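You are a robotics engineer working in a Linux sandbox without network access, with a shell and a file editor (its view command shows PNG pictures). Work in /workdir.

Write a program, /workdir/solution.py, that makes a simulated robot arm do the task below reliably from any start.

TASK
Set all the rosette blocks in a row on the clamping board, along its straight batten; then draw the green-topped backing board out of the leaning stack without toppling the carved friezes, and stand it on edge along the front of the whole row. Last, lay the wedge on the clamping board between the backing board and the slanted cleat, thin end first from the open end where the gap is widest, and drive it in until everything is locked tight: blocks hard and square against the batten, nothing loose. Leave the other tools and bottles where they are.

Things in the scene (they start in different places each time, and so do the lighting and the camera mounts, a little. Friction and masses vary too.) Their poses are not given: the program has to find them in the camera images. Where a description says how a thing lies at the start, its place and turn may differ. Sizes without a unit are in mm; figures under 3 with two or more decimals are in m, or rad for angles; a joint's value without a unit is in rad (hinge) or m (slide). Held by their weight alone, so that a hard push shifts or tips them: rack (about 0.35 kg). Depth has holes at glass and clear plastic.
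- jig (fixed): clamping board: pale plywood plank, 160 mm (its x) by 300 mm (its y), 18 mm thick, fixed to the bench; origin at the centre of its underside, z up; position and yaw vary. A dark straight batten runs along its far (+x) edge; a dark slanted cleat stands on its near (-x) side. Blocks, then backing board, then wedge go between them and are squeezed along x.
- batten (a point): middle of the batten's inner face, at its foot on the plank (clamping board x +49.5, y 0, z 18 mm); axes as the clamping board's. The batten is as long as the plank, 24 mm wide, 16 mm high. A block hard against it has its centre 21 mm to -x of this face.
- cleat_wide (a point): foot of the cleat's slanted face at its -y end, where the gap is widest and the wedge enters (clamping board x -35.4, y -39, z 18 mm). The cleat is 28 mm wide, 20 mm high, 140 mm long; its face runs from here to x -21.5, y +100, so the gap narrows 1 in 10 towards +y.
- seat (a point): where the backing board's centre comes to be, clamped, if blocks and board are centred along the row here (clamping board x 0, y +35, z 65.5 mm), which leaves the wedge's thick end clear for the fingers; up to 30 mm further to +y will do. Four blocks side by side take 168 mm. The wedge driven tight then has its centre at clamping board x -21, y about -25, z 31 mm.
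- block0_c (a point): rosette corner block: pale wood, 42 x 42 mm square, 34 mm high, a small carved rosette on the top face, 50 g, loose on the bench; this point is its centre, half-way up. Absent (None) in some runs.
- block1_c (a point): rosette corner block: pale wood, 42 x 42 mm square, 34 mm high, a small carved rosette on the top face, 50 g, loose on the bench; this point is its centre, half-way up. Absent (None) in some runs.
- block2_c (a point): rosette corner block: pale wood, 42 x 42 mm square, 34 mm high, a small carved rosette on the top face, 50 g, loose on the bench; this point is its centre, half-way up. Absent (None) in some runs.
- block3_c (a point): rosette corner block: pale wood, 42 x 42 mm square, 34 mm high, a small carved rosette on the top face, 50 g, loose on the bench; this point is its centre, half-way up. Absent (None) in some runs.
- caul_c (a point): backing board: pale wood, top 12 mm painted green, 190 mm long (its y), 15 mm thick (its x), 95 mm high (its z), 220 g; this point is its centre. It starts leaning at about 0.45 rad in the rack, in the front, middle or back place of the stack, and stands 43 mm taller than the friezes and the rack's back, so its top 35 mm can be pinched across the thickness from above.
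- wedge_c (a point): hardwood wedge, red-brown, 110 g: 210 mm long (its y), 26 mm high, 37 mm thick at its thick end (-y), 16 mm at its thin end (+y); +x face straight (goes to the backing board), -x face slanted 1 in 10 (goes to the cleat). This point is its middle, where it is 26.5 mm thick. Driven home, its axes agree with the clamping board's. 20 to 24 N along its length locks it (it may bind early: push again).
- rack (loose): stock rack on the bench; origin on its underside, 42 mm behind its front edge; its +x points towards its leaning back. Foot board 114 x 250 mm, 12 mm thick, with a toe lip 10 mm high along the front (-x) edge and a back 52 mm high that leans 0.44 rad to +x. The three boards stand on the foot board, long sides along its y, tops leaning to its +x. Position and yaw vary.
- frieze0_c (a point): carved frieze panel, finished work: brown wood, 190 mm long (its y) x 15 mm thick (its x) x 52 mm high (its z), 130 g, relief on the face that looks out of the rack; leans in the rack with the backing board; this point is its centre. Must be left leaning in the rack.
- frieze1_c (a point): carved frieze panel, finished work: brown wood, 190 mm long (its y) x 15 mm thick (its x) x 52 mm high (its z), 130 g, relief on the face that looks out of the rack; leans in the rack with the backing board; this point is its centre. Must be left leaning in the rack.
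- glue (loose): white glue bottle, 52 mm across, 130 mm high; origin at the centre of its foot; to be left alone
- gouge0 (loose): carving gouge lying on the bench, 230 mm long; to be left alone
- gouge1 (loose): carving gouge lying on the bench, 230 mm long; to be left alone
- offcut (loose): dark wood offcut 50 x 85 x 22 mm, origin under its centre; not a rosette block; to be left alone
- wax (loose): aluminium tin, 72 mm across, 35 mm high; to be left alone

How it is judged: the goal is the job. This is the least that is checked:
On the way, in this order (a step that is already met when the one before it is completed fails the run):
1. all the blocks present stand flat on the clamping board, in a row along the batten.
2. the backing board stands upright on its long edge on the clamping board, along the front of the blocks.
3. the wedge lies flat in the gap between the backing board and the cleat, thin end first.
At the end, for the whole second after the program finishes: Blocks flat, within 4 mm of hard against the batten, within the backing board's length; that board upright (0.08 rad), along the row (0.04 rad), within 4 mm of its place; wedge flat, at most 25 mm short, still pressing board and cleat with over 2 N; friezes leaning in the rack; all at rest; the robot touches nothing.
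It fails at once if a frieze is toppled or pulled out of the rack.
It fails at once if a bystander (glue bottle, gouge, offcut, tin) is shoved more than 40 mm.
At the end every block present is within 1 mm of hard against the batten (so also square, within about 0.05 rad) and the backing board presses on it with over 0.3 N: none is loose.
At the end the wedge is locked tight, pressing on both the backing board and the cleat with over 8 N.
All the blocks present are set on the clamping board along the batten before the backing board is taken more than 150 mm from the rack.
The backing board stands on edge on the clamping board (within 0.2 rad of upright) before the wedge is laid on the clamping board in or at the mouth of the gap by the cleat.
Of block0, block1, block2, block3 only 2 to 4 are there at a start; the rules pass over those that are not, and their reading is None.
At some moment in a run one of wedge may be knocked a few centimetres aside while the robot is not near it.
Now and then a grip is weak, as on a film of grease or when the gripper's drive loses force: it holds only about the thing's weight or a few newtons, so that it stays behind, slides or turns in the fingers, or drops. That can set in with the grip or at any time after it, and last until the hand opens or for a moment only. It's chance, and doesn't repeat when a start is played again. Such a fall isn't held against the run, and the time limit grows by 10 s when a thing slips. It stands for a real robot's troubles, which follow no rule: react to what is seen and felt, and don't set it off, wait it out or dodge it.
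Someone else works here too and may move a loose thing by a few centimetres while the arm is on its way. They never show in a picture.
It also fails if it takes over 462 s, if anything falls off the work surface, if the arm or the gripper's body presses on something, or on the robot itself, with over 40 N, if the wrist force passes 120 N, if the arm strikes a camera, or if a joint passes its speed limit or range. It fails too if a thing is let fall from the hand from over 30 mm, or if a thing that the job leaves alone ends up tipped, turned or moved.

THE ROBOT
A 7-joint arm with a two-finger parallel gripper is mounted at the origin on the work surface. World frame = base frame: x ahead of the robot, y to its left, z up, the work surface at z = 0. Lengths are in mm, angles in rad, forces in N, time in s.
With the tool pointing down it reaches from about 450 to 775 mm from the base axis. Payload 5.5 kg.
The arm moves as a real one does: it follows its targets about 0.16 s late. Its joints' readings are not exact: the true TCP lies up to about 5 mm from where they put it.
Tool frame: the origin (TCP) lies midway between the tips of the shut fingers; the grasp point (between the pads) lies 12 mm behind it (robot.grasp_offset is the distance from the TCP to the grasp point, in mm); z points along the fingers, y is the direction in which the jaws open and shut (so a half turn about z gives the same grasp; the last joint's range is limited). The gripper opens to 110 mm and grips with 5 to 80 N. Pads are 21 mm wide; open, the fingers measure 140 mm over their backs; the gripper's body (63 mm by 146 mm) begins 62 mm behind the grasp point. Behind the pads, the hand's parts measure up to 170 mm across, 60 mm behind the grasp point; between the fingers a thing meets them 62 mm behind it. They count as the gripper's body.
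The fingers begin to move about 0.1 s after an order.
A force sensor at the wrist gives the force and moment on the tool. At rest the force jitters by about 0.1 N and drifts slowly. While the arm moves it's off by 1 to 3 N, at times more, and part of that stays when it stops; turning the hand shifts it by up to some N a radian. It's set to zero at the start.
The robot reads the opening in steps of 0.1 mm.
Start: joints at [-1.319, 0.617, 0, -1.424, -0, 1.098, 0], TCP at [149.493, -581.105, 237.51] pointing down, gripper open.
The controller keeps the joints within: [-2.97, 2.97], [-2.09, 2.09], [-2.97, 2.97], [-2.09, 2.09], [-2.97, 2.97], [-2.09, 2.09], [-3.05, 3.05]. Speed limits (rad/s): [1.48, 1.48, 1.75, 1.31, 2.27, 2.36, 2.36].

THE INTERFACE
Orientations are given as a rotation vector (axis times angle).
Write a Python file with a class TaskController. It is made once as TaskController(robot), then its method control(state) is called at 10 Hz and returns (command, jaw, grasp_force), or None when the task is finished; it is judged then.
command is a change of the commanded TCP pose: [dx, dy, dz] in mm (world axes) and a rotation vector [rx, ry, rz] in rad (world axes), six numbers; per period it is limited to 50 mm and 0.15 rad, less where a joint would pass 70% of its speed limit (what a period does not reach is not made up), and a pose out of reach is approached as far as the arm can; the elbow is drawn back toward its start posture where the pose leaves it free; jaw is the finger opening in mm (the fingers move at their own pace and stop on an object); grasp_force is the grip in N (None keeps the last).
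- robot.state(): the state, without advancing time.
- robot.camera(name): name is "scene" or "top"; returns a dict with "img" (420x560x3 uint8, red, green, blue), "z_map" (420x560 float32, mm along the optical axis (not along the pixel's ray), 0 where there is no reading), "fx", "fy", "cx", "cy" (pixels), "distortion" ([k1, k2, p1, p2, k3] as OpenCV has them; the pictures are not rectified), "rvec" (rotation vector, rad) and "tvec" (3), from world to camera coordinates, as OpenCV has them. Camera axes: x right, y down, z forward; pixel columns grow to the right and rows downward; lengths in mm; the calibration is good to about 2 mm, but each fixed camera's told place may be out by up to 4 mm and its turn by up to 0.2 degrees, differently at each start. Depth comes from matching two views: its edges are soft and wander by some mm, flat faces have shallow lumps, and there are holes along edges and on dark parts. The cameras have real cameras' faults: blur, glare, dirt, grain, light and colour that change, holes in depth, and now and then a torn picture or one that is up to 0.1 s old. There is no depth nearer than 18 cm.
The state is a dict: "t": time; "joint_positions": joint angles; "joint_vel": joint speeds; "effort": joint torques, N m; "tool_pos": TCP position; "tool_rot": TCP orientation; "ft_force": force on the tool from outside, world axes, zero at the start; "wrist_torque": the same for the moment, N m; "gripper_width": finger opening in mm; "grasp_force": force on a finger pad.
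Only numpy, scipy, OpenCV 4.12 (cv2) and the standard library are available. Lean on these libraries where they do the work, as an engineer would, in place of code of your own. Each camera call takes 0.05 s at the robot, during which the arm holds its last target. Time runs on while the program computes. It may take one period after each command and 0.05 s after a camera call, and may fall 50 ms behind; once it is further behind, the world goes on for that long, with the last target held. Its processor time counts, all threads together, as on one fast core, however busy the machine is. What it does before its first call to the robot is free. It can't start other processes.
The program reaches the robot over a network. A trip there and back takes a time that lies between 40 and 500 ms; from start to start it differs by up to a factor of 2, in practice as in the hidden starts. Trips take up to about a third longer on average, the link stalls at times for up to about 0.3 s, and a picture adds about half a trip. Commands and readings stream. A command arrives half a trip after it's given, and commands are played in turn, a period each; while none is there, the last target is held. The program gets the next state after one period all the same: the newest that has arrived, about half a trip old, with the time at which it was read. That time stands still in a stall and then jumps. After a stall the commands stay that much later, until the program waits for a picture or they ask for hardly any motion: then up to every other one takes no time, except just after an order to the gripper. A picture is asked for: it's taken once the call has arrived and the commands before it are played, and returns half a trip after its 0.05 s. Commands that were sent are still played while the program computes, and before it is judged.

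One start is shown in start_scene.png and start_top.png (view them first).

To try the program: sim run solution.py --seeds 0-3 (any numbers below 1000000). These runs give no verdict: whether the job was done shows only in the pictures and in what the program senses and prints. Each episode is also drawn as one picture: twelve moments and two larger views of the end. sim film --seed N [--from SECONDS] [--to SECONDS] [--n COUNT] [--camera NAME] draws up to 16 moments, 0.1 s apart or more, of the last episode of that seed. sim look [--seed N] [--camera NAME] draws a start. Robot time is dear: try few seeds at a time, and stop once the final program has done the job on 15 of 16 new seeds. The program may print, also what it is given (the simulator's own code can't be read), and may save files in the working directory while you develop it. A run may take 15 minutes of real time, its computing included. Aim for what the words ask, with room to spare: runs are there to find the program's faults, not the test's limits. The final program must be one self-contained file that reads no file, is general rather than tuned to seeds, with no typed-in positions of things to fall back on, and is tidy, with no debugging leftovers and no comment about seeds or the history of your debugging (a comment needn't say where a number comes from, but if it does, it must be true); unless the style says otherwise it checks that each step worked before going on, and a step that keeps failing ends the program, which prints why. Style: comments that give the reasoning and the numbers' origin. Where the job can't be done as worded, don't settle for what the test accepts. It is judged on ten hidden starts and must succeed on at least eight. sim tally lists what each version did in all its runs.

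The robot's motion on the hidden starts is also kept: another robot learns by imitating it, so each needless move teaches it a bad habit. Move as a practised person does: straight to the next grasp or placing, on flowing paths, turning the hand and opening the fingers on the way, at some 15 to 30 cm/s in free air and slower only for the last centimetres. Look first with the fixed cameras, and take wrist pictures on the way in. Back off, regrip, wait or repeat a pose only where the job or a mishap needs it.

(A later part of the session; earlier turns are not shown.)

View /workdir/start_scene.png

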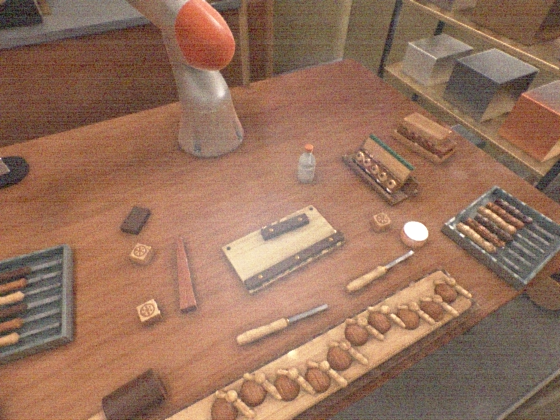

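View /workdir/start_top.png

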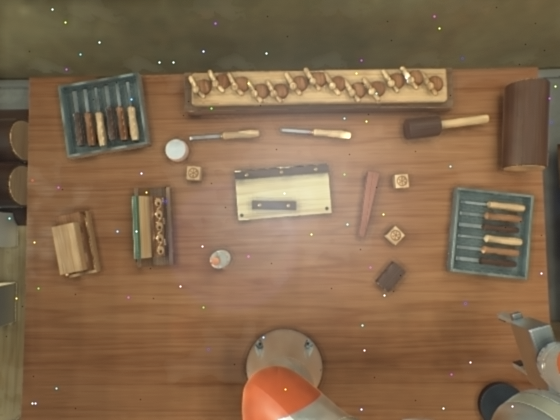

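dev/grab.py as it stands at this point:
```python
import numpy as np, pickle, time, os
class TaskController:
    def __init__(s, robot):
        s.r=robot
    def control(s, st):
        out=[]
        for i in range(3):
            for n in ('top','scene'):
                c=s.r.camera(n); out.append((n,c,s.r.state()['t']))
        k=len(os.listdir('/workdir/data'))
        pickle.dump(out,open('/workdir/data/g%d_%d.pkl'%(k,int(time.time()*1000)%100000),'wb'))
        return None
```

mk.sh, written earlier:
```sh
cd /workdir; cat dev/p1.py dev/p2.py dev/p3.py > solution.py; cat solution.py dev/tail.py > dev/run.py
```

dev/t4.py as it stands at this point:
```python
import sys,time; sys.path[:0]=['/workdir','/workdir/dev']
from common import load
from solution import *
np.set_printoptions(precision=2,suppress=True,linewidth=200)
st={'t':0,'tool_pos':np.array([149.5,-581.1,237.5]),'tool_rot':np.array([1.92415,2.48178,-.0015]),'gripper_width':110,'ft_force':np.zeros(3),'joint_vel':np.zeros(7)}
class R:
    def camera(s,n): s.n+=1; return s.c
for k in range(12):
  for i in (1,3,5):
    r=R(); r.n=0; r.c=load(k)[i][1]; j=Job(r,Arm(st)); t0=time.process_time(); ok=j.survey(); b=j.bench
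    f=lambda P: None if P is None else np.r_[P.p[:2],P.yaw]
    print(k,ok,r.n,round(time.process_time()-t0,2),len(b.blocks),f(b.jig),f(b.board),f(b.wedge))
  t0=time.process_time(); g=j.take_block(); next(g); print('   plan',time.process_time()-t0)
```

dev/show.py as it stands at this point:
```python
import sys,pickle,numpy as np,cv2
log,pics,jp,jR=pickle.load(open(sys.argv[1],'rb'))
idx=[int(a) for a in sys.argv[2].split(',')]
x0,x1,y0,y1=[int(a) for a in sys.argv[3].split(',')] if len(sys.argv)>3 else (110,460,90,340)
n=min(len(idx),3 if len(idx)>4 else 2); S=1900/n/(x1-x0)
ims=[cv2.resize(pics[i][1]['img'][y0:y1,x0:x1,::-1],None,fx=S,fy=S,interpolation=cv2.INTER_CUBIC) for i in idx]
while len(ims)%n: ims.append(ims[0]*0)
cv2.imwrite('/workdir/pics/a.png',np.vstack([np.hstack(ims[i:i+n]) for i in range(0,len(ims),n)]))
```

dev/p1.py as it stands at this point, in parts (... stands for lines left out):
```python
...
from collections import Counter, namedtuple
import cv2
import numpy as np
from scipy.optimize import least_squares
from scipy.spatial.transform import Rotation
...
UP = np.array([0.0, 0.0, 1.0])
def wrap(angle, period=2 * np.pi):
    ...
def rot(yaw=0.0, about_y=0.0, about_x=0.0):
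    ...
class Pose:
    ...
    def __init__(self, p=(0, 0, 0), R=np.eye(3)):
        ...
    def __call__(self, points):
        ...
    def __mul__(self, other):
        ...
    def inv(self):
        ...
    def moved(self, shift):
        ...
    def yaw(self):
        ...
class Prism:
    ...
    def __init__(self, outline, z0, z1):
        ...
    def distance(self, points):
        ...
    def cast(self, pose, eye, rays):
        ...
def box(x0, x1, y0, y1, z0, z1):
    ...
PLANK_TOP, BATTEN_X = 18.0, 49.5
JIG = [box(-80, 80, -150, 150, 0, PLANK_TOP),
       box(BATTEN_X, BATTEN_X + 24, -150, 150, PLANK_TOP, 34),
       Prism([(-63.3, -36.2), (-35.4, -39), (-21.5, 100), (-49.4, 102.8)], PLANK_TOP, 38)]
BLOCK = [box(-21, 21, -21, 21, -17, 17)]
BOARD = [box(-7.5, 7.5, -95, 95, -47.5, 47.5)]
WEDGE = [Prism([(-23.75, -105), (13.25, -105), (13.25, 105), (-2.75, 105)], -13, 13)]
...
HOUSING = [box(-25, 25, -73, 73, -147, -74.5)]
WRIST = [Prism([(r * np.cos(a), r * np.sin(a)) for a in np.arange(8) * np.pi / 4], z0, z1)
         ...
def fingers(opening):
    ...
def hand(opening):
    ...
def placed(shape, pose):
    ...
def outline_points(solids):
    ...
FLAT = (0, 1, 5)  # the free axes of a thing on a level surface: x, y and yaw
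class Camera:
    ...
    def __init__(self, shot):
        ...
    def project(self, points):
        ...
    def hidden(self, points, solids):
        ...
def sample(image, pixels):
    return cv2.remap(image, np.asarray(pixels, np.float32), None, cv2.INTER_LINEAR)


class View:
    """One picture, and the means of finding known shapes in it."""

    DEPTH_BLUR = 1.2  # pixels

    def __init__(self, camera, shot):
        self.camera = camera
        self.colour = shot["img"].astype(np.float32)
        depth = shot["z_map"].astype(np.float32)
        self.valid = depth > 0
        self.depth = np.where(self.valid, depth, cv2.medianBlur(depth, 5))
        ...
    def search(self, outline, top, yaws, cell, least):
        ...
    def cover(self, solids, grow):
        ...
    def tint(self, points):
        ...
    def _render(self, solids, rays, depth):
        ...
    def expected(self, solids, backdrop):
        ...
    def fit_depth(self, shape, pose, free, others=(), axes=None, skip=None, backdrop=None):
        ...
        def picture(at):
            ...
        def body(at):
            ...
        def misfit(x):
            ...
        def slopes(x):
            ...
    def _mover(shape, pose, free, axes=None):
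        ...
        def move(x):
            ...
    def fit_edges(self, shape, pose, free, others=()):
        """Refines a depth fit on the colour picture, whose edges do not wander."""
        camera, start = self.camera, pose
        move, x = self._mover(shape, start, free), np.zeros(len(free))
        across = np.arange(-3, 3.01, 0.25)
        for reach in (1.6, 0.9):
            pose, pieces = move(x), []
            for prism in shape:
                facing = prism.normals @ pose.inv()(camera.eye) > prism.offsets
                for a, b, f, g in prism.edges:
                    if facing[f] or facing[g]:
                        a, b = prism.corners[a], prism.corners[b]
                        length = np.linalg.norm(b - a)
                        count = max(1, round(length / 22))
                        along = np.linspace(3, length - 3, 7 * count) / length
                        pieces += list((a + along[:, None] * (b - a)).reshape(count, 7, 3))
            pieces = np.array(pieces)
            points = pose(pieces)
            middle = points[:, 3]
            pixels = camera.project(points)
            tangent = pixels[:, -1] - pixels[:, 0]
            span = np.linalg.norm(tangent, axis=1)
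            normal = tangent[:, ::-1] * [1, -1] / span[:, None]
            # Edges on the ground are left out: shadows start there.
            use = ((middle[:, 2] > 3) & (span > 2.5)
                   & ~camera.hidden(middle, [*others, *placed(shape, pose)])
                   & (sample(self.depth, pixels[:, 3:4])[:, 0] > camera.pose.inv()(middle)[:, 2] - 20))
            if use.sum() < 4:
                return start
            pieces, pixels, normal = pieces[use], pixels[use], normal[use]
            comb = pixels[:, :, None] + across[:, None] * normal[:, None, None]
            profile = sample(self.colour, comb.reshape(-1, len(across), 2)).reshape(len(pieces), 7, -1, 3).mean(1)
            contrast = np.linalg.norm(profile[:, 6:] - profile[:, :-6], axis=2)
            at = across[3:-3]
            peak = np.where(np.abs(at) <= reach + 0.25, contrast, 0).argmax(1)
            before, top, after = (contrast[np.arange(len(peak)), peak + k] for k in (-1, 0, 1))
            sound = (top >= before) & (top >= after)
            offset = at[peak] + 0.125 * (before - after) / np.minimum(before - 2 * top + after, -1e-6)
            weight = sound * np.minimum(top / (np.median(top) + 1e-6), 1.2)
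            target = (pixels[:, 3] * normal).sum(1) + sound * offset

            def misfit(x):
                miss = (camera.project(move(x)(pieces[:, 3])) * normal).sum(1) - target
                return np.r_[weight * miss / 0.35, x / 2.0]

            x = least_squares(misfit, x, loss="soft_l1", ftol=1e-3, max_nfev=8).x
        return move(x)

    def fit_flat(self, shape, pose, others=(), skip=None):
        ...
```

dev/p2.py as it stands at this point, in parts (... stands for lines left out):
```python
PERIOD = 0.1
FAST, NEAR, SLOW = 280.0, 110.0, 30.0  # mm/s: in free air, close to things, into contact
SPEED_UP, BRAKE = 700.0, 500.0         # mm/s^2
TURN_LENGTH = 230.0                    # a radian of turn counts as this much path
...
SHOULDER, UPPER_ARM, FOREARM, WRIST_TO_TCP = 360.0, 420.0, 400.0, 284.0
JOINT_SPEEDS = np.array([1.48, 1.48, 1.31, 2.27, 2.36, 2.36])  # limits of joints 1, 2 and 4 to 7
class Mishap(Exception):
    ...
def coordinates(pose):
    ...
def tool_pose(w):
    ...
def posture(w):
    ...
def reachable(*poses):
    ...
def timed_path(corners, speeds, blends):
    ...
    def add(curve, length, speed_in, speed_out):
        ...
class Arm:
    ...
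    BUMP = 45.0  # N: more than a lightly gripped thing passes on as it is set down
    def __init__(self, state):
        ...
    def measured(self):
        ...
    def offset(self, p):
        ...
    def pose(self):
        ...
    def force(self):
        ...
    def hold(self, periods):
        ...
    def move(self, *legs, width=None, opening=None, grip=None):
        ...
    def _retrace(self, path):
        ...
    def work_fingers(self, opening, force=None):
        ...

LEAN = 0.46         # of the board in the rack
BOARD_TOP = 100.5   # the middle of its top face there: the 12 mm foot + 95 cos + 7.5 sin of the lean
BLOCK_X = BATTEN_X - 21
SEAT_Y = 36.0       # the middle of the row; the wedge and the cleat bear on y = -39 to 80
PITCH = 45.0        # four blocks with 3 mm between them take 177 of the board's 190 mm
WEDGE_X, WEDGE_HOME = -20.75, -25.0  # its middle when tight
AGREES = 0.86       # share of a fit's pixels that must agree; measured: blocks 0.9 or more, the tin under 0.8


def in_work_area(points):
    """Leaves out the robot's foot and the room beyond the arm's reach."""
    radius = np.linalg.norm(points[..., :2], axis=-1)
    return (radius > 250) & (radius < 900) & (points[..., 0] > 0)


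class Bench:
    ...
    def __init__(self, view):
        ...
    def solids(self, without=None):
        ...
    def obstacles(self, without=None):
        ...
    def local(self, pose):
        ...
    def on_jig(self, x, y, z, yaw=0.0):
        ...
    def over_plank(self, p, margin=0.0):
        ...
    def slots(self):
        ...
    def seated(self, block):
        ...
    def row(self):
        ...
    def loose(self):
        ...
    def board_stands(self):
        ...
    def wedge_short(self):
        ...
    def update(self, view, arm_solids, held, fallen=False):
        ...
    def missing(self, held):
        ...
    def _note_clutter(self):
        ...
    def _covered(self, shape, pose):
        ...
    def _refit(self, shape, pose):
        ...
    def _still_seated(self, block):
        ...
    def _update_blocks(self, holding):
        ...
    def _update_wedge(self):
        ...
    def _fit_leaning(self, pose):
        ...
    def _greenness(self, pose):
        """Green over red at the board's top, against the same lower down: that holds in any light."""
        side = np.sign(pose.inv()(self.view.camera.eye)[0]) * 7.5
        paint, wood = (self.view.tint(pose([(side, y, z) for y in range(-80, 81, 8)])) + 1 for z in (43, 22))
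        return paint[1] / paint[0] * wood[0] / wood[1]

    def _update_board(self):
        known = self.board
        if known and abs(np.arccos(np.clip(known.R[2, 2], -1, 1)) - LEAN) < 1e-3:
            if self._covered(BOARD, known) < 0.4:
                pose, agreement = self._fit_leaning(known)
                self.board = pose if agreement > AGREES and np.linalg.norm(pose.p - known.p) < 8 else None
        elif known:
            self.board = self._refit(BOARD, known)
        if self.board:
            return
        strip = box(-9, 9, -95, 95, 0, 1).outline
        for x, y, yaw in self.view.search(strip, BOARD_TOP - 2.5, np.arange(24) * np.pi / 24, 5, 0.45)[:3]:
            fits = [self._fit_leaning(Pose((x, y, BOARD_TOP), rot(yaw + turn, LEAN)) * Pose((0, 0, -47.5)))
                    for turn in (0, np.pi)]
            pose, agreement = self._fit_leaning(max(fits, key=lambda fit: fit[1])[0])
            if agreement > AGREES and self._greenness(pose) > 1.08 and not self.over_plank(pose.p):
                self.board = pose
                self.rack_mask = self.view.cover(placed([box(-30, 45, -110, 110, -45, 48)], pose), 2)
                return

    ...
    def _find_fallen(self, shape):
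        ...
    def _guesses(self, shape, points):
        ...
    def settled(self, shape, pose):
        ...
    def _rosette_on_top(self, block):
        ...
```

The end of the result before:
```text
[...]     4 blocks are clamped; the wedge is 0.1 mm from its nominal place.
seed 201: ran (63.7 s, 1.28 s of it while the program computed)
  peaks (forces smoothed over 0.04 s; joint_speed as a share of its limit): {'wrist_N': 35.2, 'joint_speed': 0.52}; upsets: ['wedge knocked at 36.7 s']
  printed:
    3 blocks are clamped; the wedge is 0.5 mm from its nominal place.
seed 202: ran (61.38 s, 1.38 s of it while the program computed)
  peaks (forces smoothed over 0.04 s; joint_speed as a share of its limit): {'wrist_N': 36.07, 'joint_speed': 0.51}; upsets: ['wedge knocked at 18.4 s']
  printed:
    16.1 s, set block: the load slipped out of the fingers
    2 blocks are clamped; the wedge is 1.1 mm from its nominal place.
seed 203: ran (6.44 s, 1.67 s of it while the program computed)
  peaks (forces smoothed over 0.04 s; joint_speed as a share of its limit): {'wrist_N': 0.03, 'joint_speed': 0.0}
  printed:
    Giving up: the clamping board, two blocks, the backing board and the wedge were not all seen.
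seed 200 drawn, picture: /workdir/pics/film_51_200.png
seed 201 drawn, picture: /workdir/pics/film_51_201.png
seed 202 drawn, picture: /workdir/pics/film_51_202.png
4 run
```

```bash
cd /workdir && cat dev/common.py; ls data; sim run dev/grab.py --seeds 203; ls -t data | head -1
```

```text
import numpy as np, cv2, pickle, glob
def load(k): return pickle.load(open(glob.glob('/workdir/data/g%d_*.pkl'%k)[0],'rb'))
def cloud(c):
    K=np.array([[c['fx'],0,c['cx']],[0,c['fy'],c['cy']],[0,0,1]])
    u,v=np.meshgrid(np.arange(560.),np.arange(420.))
    n=cv2.undistortPoints(np.stack([u,v],-1).reshape(-1,1,2),K,np.array(c['distortion'])).reshape(420,560,2)
    z=c['z_map']; P=np.dstack([n*z[...,None],z])
    R=cv2.Rodrigues(np.array(c['rvec']))[0]
    W=(P-c['tvec'])@R; W[z<=0]=np.nan
    return W
g0_35500.pkl
g10_22479.pkl
g11_23824.pkl
g1_37217.pkl
g2_79980.pkl
g3_80096.pkl
g4_81359.pkl
g5_82015.pkl
g6_2428.pkl
g7_2987.pkl
g8_4821.pkl
g9_5386.pkl
seed 203: ran (6.6 s)
  peaks (forces smoothed over 0.04 s; joint_speed as a share of its limit): {'wrist_N': 0.03, 'joint_speed': 0.0}
1 run
g12_51181.pkl
```

```bash
cd /workdir && cat > dev/t14.py <<'E'
exec(open('/workdir/dev/t4.py').read().split('for k in range')[0])
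k=int(sys.argv[1])
for i in (1,3,5):
    r=R(); r.n=0; r.c=load(k)[i][1]; j=Job(r,Arm(st)); ok=j.survey(); b=j.bench
    f=lambda P: None if P is None else np.r_[P.p[:2],P.yaw]
    print(k,ok,r.n,len(b.blocks),f(b.jig),f(b.board),f(b.wedge))
cv2.imwrite('/workdir/pics/a.png',cv2.resize(np.hstack([r.c['img'][...,::-1],cv2.applyColorMap(np.clip(b.view.height*2+20,0,255).astype(np.uint8),cv2.COLORMAP_TURBO)*b.view.valid[...,None]]),None,fx=1.7,fy=1.7))
E
python3 dev/t14.py 12
```

View /workdir/pics/a.png

```text
Giving up: the clamping board, two blocks, the backing board and the wedge were not all seen.
12 False 4 2 [570.09   8.7   -0.11] None [ 548.91 -275.7     1.62]
Giving up: the clamping board, two blocks, the backing board and the wedge were not all seen.
12 False 4 2 [570.2    8.66  -0.11] None [ 548.92 -275.68    1.62]
Giving up: the clamping board, two blocks, the backing board and the wedge were not all seen.
12 False 4 2 [570.12   8.71  -0.11] None [ 549.   -275.67    1.62]
```

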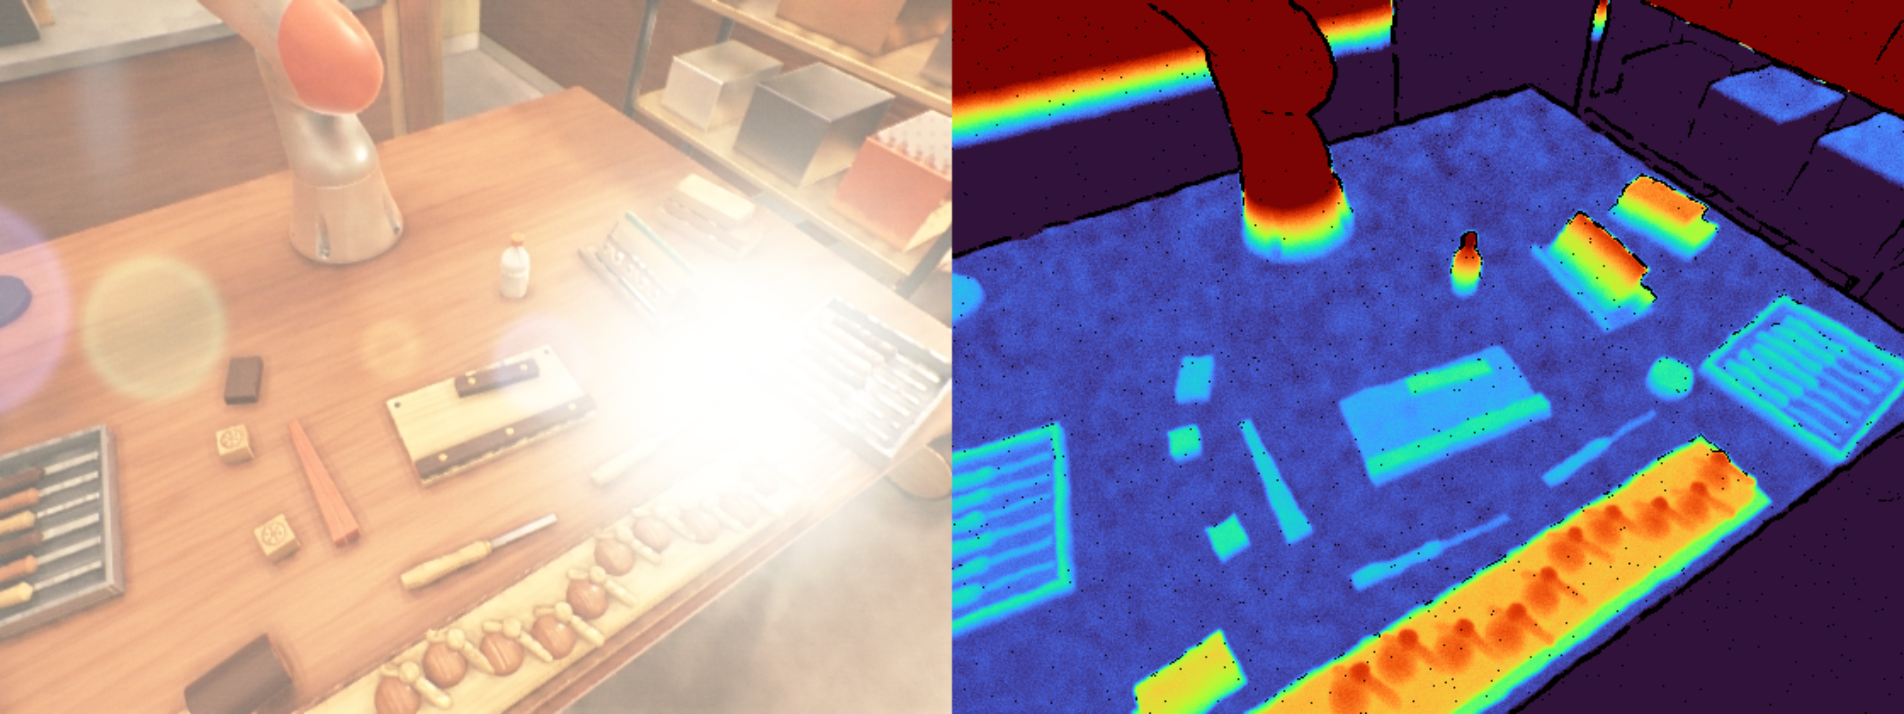

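```bash
cd /workdir && cat > dev/t15.py <<'E'
exec(open('/workdir/dev/t4.py').read().split('for k in range')[0])
for k in range(13):
    r=R(); r.n=0; r.c=load(k)[1][1]; j=Job(r,Arm(st)); j.survey(); b=j.bench; out=[]
    strip = box(-9, 9, -95, 95, 0, 1).outline
    for x, y, yaw in b.view.search(strip, BOARD_TOP - 2.5, np.arange(24) * np.pi / 24, 5, 0.1)[:4]:
        sc=max(l for l in np.arange(.1,1,.1) if any(abs(x-u)+abs(y-w)<1 for u,w,_ in b.view.search(strip, BOARD_TOP - 2.5, np.arange(24) * np.pi / 24, 5, l)))
        fits = [b._fit_leaning(Pose((x, y, BOARD_TOP), rot(yaw + turn, LEAN)) * Pose((0, 0, -47.5))) for turn in (0, np.pi)]
        pose, a = b._fit_leaning(max(fits, key=lambda fit: fit[1])[0])
        out.append('%s s%.1f a%.2f (%.2f) g%.2f'%(pose.p[:2].round(),sc,a,min(f[1] for f in fits),b._greenness(pose)))
    print(k,' | '.join(out))
E
python3 dev/t15.py
cat > dev/t16.py <<'E'
exec(open('/workdir/dev/t4.py').read().split('for k in range')[0])
rng=np.random.default_rng(0); E={}
def flare(c,px):
    v,u=np.indices((420,560)); g=330*np.exp(-((u-px[0])**2+(v-px[1])**2)/2/55**2)+25
    im=c['img'].astype(float); im=255-(255-im)*np.clip(1-g/255,0,1)[...,None]+rng.normal(0,1.5,im.shape)
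    return dict(c,img=np.clip(im,0,255).astype(np.uint8))
for k in range(12):
    r=R(); r.n=0; c=r.c=load(k)[1][1]; j=Job(r,Arm(st)); j.survey(); b=j.bench
    for nm,shape,P in [('jig',JIG,b.jig),('wedge',WEDGE,b.wedge)]+[('block',BLOCK,x) for x in b.blocks[:2]]:
        D=b.view.fit_depth(shape,P,FLAT,b.solids(P))[0]; d=P.inv()*D; E.setdefault(nm+' depth only',[]).append([*d.p[:2],d.yaw*100])
        d=P.inv()*b.view.fit_flat(shape,D,b.solids(P))[0]; E.setdefault(nm+' again',[]).append([*d.p[:2],d.yaw*100])
        for off in ((0,0),(50,0),(-40,30)):
            v=View(j.camera,flare(c,j.camera.project(P.p)+off)); d=P.inv()*v.fit_flat(shape,D,b.solids(P))[0]
            E.setdefault(nm+' flare',[]).append([*d.p[:2],d.yaw*100])
for n,e in E.items(): e=np.array(e); print(n,'mean',e.mean(0),'rms',np.sqrt((e**2).mean(0)),'max',np.abs(e).max(0))
E
python3 dev/t16.py
```

```text
0 [491. 335.] s0.9 a0.94 (0.00) g1.66 | [494. 335.] s0.6 a0.93 (0.28) g1.66 | [491. 335.] s0.5 a0.94 (0.00) g1.66 | [491. 335.] s0.3 a0.94 (0.00) g1.66
1 [478. 429.] s0.8 a0.95 (0.00) g1.44 | [479. 429.] s0.5 a0.95 (0.00) g1.44 | [478. 429.] s0.5 a0.95 (0.00) g1.44 | [478. 429.] s0.3 a0.95 (0.00) g1.44
2 [387. 395.] s0.8 a0.96 (0.00) g1.56 | [387. 395.] s0.5 a0.95 (0.55) g1.56 | [387. 395.] s0.5 a0.96 (0.29) g1.56 | [416. 394.] s0.3 a0.73 (0.24) g1.50
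3 [393. 341.] s0.8 a0.97 (0.00) g1.68 | [393. 341.] s0.5 a0.96 (0.25) g1.68 | [393. 341.] s0.5 a0.97 (0.00) g1.69 | [428. 329.] s0.3 a0.67 (0.23) g1.55
4 [368. 424.] s0.8 a0.94 (0.00) g1.52 | [368. 424.] s0.5 a0.94 (0.30) g1.52 | [373. 424.] s0.5 a0.89 (0.19) g1.52 | [368. 424.] s0.3 a0.94 (0.00) g1.52
5 [422. 500.] s0.7 a0.95 (0.00) g1.50 | [422. 500.] s0.5 a0.95 (0.28) g1.50 | [422. 500.] s0.5 a0.95 (0.23) g1.50 | [422. 500.] s0.3 a0.95 (0.00) g1.50
6 [449. 415.] s0.8 a0.94 (0.33) g1.42 | [449. 415.] s0.6 a0.95 (0.00) g1.42 | [450. 415.] s0.5 a0.95 (0.00) g1.43 | [466. 416.] s0.3 a0.85 (0.00) g1.37
7 [453. 492.] s0.8 a0.97 (0.00) g1.55 | [453. 492.] s0.5 a0.98 (0.00) g1.55 | [453. 492.] s0.5 a0.98 (0.00) g1.55 | [453. 492.] s0.2 a0.97 (0.00) g1.55
8 [430. 329.] s0.8 a0.95 (0.00) g1.71 | [430. 329.] s0.5 a0.95 (0.00) g1.71 | [430. 329.] s0.5 a0.95 (0.00) g1.71 | [430. 330.] s0.3 a0.96 (0.00) g1.71
9 [370. 436.] s0.8 a0.96 (0.25) g1.44 | [369. 436.] s0.5 a0.96 (0.00) g1.44 | [369. 436.] s0.5 a0.96 (0.54) g1.44 | [394. 433.] s0.3 a0.73 (0.54) g1.39
10 [465. 402.] s0.8 a0.90 (0.00) g1.58 | [465. 402.] s0.6 a0.90 (0.00) g1.58 | [475. 403.] s0.6 a0.84 (0.23) g1.58 | [480. 403.] s0.3 a0.81 (0.28) g1.56
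11 [402. 437.] s0.8 a0.94 (0.30) g1.54 | [401. 437.] s0.5 a0.94 (0.31) g1.56 | [401. 437.] s0.5 a0.94 (0.18) g1.55 | [441. 416.] s0.3 a0.55 (0.23) g1.41
Giving up: the clamping board, two blocks, the backing board and the wedge were not all seen.
12 [453. 429.] s0.8 a0.92 (0.00) g1.05 | [453. 429.] s0.5 a0.91 (0.40) g1.05 | [453. 429.] s0.5 a0.92 (0.17) g1.05 | [453. 429.] s0.2 a0.91 (0.00) g1.05
jig depth only mean [-0.54  0.13 -0.06] rms [0.6  0.35 0.32] max [0.88 0.58 0.65]
jig again mean [-0.  0. -0.] rms [0.   0.01 0.  ] max [0.01 0.01 0.01]
jig flare mean [-0.07 -0.07 -0.12] rms [0.42 0.47 0.38] max [1.34 1.12 1.25]
wedge depth only mean [0.13 1.04 0.24] rms [0.92 1.6  0.63] max [1.58 4.49 1.04]
wedge again mean [-0.    0.   -0.01] rms [0.01 0.02 0.01] max [0.02 0.04 0.03]
wedge flare mean [ 0.07  0.55 -0.22] rms [0.78 1.78 1.3 ] max [2.62 6.24 4.94]
block depth only mean [-0.26  0.   -0.47] rms [0.57 0.78 2.64] max [1.11 1.56 5.22]
block again mean [-0.01 -0.    0.01] rms [0.02 0.01 0.2 ] max [0.05 0.04 0.83]
block flare mean [ 0.01 -0.01 -0.67] rms [1.41 1.12 6.05] max [ 4.48  3.21 19.36]
```

```bash
cd /workdir && python3 - <<'E'
def sub(f,a,b):
    s=open(f).read(); assert s.count(a)==1,(f,a,s.count(a)); open(f,'w').write(s.replace(a,b))
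p1,p2,p3='dev/p1.py','dev/p2.py','dev/p3.py'
sub(p1,'''            sound = (top >= before) & (top >= after)
''','''            # Where glare leaves only grain, there is no edge to follow and the depth fit stands.
            sound = (top >= before) & (top >= after) & (top > self.GRAIN)
''')
sub(p1,"np.minimum(top / (np.median(top) + 1e-6), 1.2)","np.minimum(top / max(np.median(top), 3 * self.GRAIN), 1.2)")
sub(p1,'''    DEPTH_BLUR = 1.2  # pixels
''','''    DEPTH_BLUR = 1.2  # pixels
    GRAIN = 7.0       # grey levels: a smaller step in colour is not taken for an edge
''')
sub(p2,'''            if agreement > AGREES and self._greenness(pose) > 1.08 and not self.over_plank(pose.p):
''','''            # Nothing else is this high and this thin, so the paint, which glare can wash out, is not asked for.
            if agreement > LEANING_AGREES and not self.over_plank(pose.p):
''')
sub(p2,"self.board = pose if agreement > AGREES and np.linalg.norm(pose.p - known.p) < 8 else None","self.board = pose if agreement > LEANING_AGREES and np.linalg.norm(pose.p - known.p) < 8 else None")
sub(p2,'''the tin under 0.8
''','''the tin under 0.8
LEANING_AGREES = 0.82  # the leaning board has more edge to its area, and agrees in 0.90 to 0.98
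''')
sub(p2,'''        """Green over red at the board's top, against the same lower down: that holds in any light."""''','''        """Green over red at the board's top, against the same lower down, which cancels the light's colour."""''')
E
sh dev/mk.sh; python3 dev/t16.py; for g in 0.01 12; do echo GRAIN $g; sed "1a View.GRAIN=$g" dev/t16.py > /tmp/t.py; python3 /tmp/t.py | grep -v again; done; python3 dev/t14.py 12
```

```text
jig depth only mean [-0.54  0.13 -0.06] rms [0.6  0.35 0.32] max [0.88 0.58 0.65]
jig again mean [-0.  0. -0.] rms [0.   0.01 0.  ] max [0.01 0.01 0.01]
jig flare mean [-0.05 -0.05 -0.14] rms [0.29 0.46 0.35] max [0.68 1.16 0.95]
wedge depth only mean [0.13 1.04 0.24] rms [0.92 1.6  0.63] max [1.58 4.49 1.04]
wedge again mean [-0.    0.01 -0.01] rms [0.01 0.01 0.01] max [0.02 0.04 0.03]
wedge flare mean [0.05 0.58 0.03] rms [0.64 1.25 0.55] max [1.58 4.49 1.3 ]
block depth only mean [-0.26  0.   -0.47] rms [0.57 0.78 2.64] max [1.11 1.56 5.22]
block again mean [-0.01 -0.    0.01] rms [0.02 0.01 0.2 ] max [0.05 0.04 0.83]
block flare mean [-0.22  0.17 -0.09] rms [0.52 0.69 3.06] max [ 1.11  2.34 12.77]
GRAIN 0.01
jig depth only mean [-0.54  0.13 -0.06] rms [0.6  0.35 0.32] max [0.88 0.58 0.65]
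jig flare mean [-0.07 -0.07 -0.12] rms [0.42 0.47 0.38] max [1.34 1.12 1.25]
wedge depth only mean [0.13 1.04 0.24] rms [0.92 1.6  0.63] max [1.58 4.49 1.04]
wedge flare mean [ 0.07  0.55 -0.22] rms [0.78 1.78 1.3 ] max [2.62 6.24 4.94]
block depth only mean [-0.26  0.   -0.47] rms [0.57 0.78 2.64] max [1.11 1.56 5.22]
block flare mean [ 0.01 -0.01 -0.67] rms [1.41 1.12 6.05] max [ 4.48  3.21 19.36]
GRAIN 12
jig depth only mean [-0.54  0.13 -0.06] rms [0.6  0.35 0.32] max [0.88 0.58 0.65]
jig flare mean [-0.09  0.02 -0.13] rms [0.32 0.48 0.28] max [0.68 1.18 0.72]
wedge depth only mean [0.14 1.05 0.24] rms [0.92 1.61 0.62] max [1.58 4.49 1.04]
wedge flare mean [0.09 0.74 0.08] rms [0.65 1.41 0.52] max [1.58 4.49 1.11]
block depth only mean [-0.26 -0.   -0.47] rms [0.57 0.78 2.63] max [1.11 1.56 5.22]
block flare mean [-0.24  0.17 -0.18] rms [0.53 0.7  2.76] max [ 1.11  2.25 11.5 ]
12 True 1 2 [570.08   8.7   -0.11] [453.03 428.71   1.52] [ 548.91 -275.7     1.62]
12 True 1 2 [570.2    8.66  -0.11] [452.36 429.02   1.5 ] [ 548.92 -275.68    1.62]
12 True 1 2 [570.12   8.71  -0.11] [451.96 428.31   1.53] [ 549.   -275.67    1.62]
```

```bash
cd /workdir && sed -i 's/GRAIN = 7.0       #/GRAIN = 10.0      #/' dev/p1.py && sh dev/mk.sh && mkdir -p data2 && cat > dev/grab2.py <<'E'
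import pickle, time
class TaskController:
    def __init__(s, robot): s.r=robot
    def control(s, st):
        pickle.dump([s.r.camera('scene') for _ in range(2)],open('/workdir/data2/%d.pkl'%(time.time()*1000),'wb'))
E
sim run dev/grab2.py --seeds 300-319 | grep -c ran
cat > dev/t17.py <<'E'
exec(open('/workdir/dev/t4.py').read().split('for k in range')[0])
import glob,pickle; ims=[]
for n,f in enumerate(sorted(glob.glob('/workdir/data2/*.pkl'))):
  for c in pickle.load(open(f,'rb')):
    r=R(); r.n=0; r.c=c; j=Job(r,Arm(st)); ok=j.survey(); b=j.bench; v=b.view
    if not ok: print(n,'FAIL',b.jig,b.board,b.wedge,len(b.blocks)); continue
    A=lambda sh,P: round(v.fit_depth(sh,P,FLAT,b.solids(P))[1],2)
    print(n,'jig',A(JIG,b.jig),'wedge',A(WEDGE,b.wedge),'board',round(b._fit_leaning(b.board)[1],2),'blocks',[A(BLOCK,x) for x in b.blocks],'room',[(lambda g:g and round(float(g[3]),1))(j.next_grasp(s,P)) for s,P in [(BOARD,b.board),(WEDGE,b.wedge)]+[(BLOCK,x) for x in b.blocks]])
  im=c['img'][...,::-1].copy()
  if ok:
    for p in j.camera.project(outline_points(b.solids())[::2]): im[int(np.clip(p[1],0,419)),int(np.clip(p[0],0,559))]=(255,0,0)
  ims.append(im[90:370,50:490])
cv2.imwrite('/workdir/pics/a.png',np.vstack([np.hstack(ims[i:i+4]) for i in range(0,20,4)]))
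E
python3 dev/t17.py
```

View /workdir/pics/a.png

```text
20
0 jig 0.99 wedge 1.0 board 0.92 blocks [1.0, 1.0, 0.96, 0.99] room [10.0, 10.0, 10.0, 10.0, 10.0, 9.6]
0 jig 0.99 wedge 1.0 board 0.92 blocks [1.0, 1.0, 1.0, 1.0] room [10.0, 10.0, 10.0, 10.0, 9.6, 10.0]
1 jig 0.99 wedge 1.0 board 0.98 blocks [0.99, 0.98, 1.0, 0.99] room [10.0, 9.8, 10.0, 10.0, 10.0, 10.0]
1 jig 0.99 wedge 1.0 board 0.97 blocks [1.0, 0.97, 1.0, 0.96] room [10.0, 9.6, 10.0, 10.0, 10.0, 10.0]
2 jig 1.0 wedge 1.0 board 0.97 blocks [1.0, 1.0] room [10.0, 10.0, 10.0, 10.0]
2 jig 0.99 wedge 1.0 board 0.97 blocks [1.0, 1.0] room [10.0, 10.0, 10.0, 10.0]
3 jig 1.0 wedge 1.0 board 0.95 blocks [0.99, 0.99, 0.99, 0.96] room [10.0, 10.0, 10.0, 10.0, 10.0, 10.0]
3 jig 1.0 wedge 1.0 board 0.95 blocks [0.98, 0.99, 1.0, 1.0] room [10.0, 10.0, 10.0, 10.0, 10.0, 10.0]
4 jig 0.99 wedge 1.0 board 0.95 blocks [1.0, 1.0, 1.0] room [10.0, 10.0, 10.0, 10.0, 10.0]
4 jig 0.99 wedge 1.0 board 0.93 blocks [1.0, 1.0, 0.99] room [10.0, 10.0, 10.0, 10.0, 10.0]
5 jig 1.0 wedge 1.0 board 0.97 blocks [1.0, 1.0, 0.99] room [10.0, 10.0, 10.0, 10.0, 10.0]
5 jig 1.0 wedge 1.0 board 0.94 blocks [1.0, 1.0, 1.0] room [10.0, 10.0, 10.0, 10.0, 10.0]
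6 jig 0.99 wedge 1.0 board 0.97 blocks [1.0, 1.0, 0.97, 1.0] room [10.0, 10.0, 10.0, 10.0, 10.0, 10.0]
6 jig 0.99 wedge 0.99 board 0.98 blocks [1.0, 1.0, 1.0, 1.0] room [10.0, 10.0, 10.0, 10.0, 10.0, 10.0]
7 jig 1.0 wedge 1.0 board 0.96 blocks [1.0, 1.0, 1.0] room [10.0, 10.0, 10.0, 10.0, 10.0]
7 jig 1.0 wedge 0.99 board 0.95 blocks [1.0, 1.0, 1.0] room [10.0, 10.0, 10.0, 10.0, 10.0]
8 jig 0.99 wedge 1.0 board 0.97 blocks [0.94, 0.98, 1.0] room [10.0, 10.0, 10.0, 10.0, 10.0]
8 jig 1.0 wedge 0.99 board 0.97 blocks [0.98, 1.0, 0.99] room [10.0, 10.0, 10.0, 10.0, 10.0]
9 jig 1.0 wedge 0.99 board 0.96 blocks [1.0, 0.99] room [10.0, 10.0, 10.0, 10.0]
9 jig 0.99 wedge 1.0 board 0.95 blocks [1.0, 0.97] room [10.0, 10.0, 10.0, 10.0]
10 jig 1.0 wedge 1.0 board 0.95 blocks [0.99, 0.98, 1.0] room [10.0, 10.0, 10.0, 10.0, 10.0]
10 jig 1.0 wedge 1.0 board 0.94 blocks [1.0, 1.0, 1.0] room [10.0, 10.0, 10.0, 10.0, 10.0]
11 jig 1.0 wedge 0.99 board 0.95 blocks [0.99, 1.0, 1.0, 1.0] room [10.0, 10.0, 10.0, 10.0, 10.0, 10.0]
11 jig 1.0 wedge 1.0 board 0.98 blocks [1.0, 0.96, 1.0, 0.96] room [10.0, 10.0, 10.0, 10.0, 10.0, 10.0]
12 jig 1.0 wedge 1.0 board 0.96 blocks [1.0, 0.98] room [10.0, 10.0, 10.0, 10.0]
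12 jig 1.0 wedge 1.0 board 0.94 blocks [0.99, 1.0] room [10.0, 10.0, 10.0, 10.0]
13 jig 1.0 wedge 1.0 board 0.96 blocks [1.0, 0.99, 0.99, 1.0] room [10.0, 10.0, 10.0, 10.0, 10.0, 10.0]
13 jig 0.99 wedge 1.0 board 0.97 blocks [1.0, 0.98, 0.99, 1.0] room [10.0, 10.0, 10.0, 10.0, 10.0, 10.0]
14 jig 1.0 wedge 1.0 board 0.95 blocks [1.0, 0.99] room [10.0, 5.5, 10.0, 7.0]
14 jig 0.99 wedge 1.0 board 0.92 blocks [0.99, 1.0] room [10.0, 5.4, 7.0, 10.0]
15 jig 1.0 wedge 1.0 board 0.96 blocks [0.99, 1.0] room [10.0, 10.0, 10.0, 10.0]
15 jig 0.99 wedge 1.0 board 0.94 blocks [1.0, 1.0] room [10.0, 10.0, 10.0, 10.0]
16 jig 0.99 wedge 0.99 board 0.97 blocks [1.0, 0.99, 1.0] room [10.0, 10.0, 10.0, 10.0, 10.0]
16 jig 1.0 wedge 0.99 board 0.97 blocks [1.0, 0.99, 1.0] room [10.0, 10.0, 10.0, 10.0, 10.0]
17 jig 1.0 wedge 1.0 board 0.92 blocks [1.0, 1.0] room [10.0, 10.0, 10.0, 10.0]
17 jig 1.0 wedge 0.99 board 0.94 blocks [1.0, 1.0] room [10.0, 10.0, 10.0, 10.0]
18 jig 1.0 wedge 0.98 board 0.92 blocks [1.0, 1.0, 1.0, 0.98] room [10.0, 10.0, 10.0, 7.4, 10.0, 10.0]
18 jig 1.0 wedge 0.98 board 0.92 blocks [1.0, 1.0, 0.99, 1.0] room [10.0, 10.0, 7.2, 10.0, 10.0, 10.0]
19 jig 1.0 wedge 0.98 board 0.94 blocks [1.0, 1.0, 0.95, 0.99] room [10.0, 10.0, 10.0, 10.0, 10.0, 10.0]
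19 jig 1.0 wedge 1.0 board 0.94 blocks [1.0, 1.0, 1.0, 0.99] room [10.0, 10.0, 10.0, 10.0, 10.0, 10.0]
```

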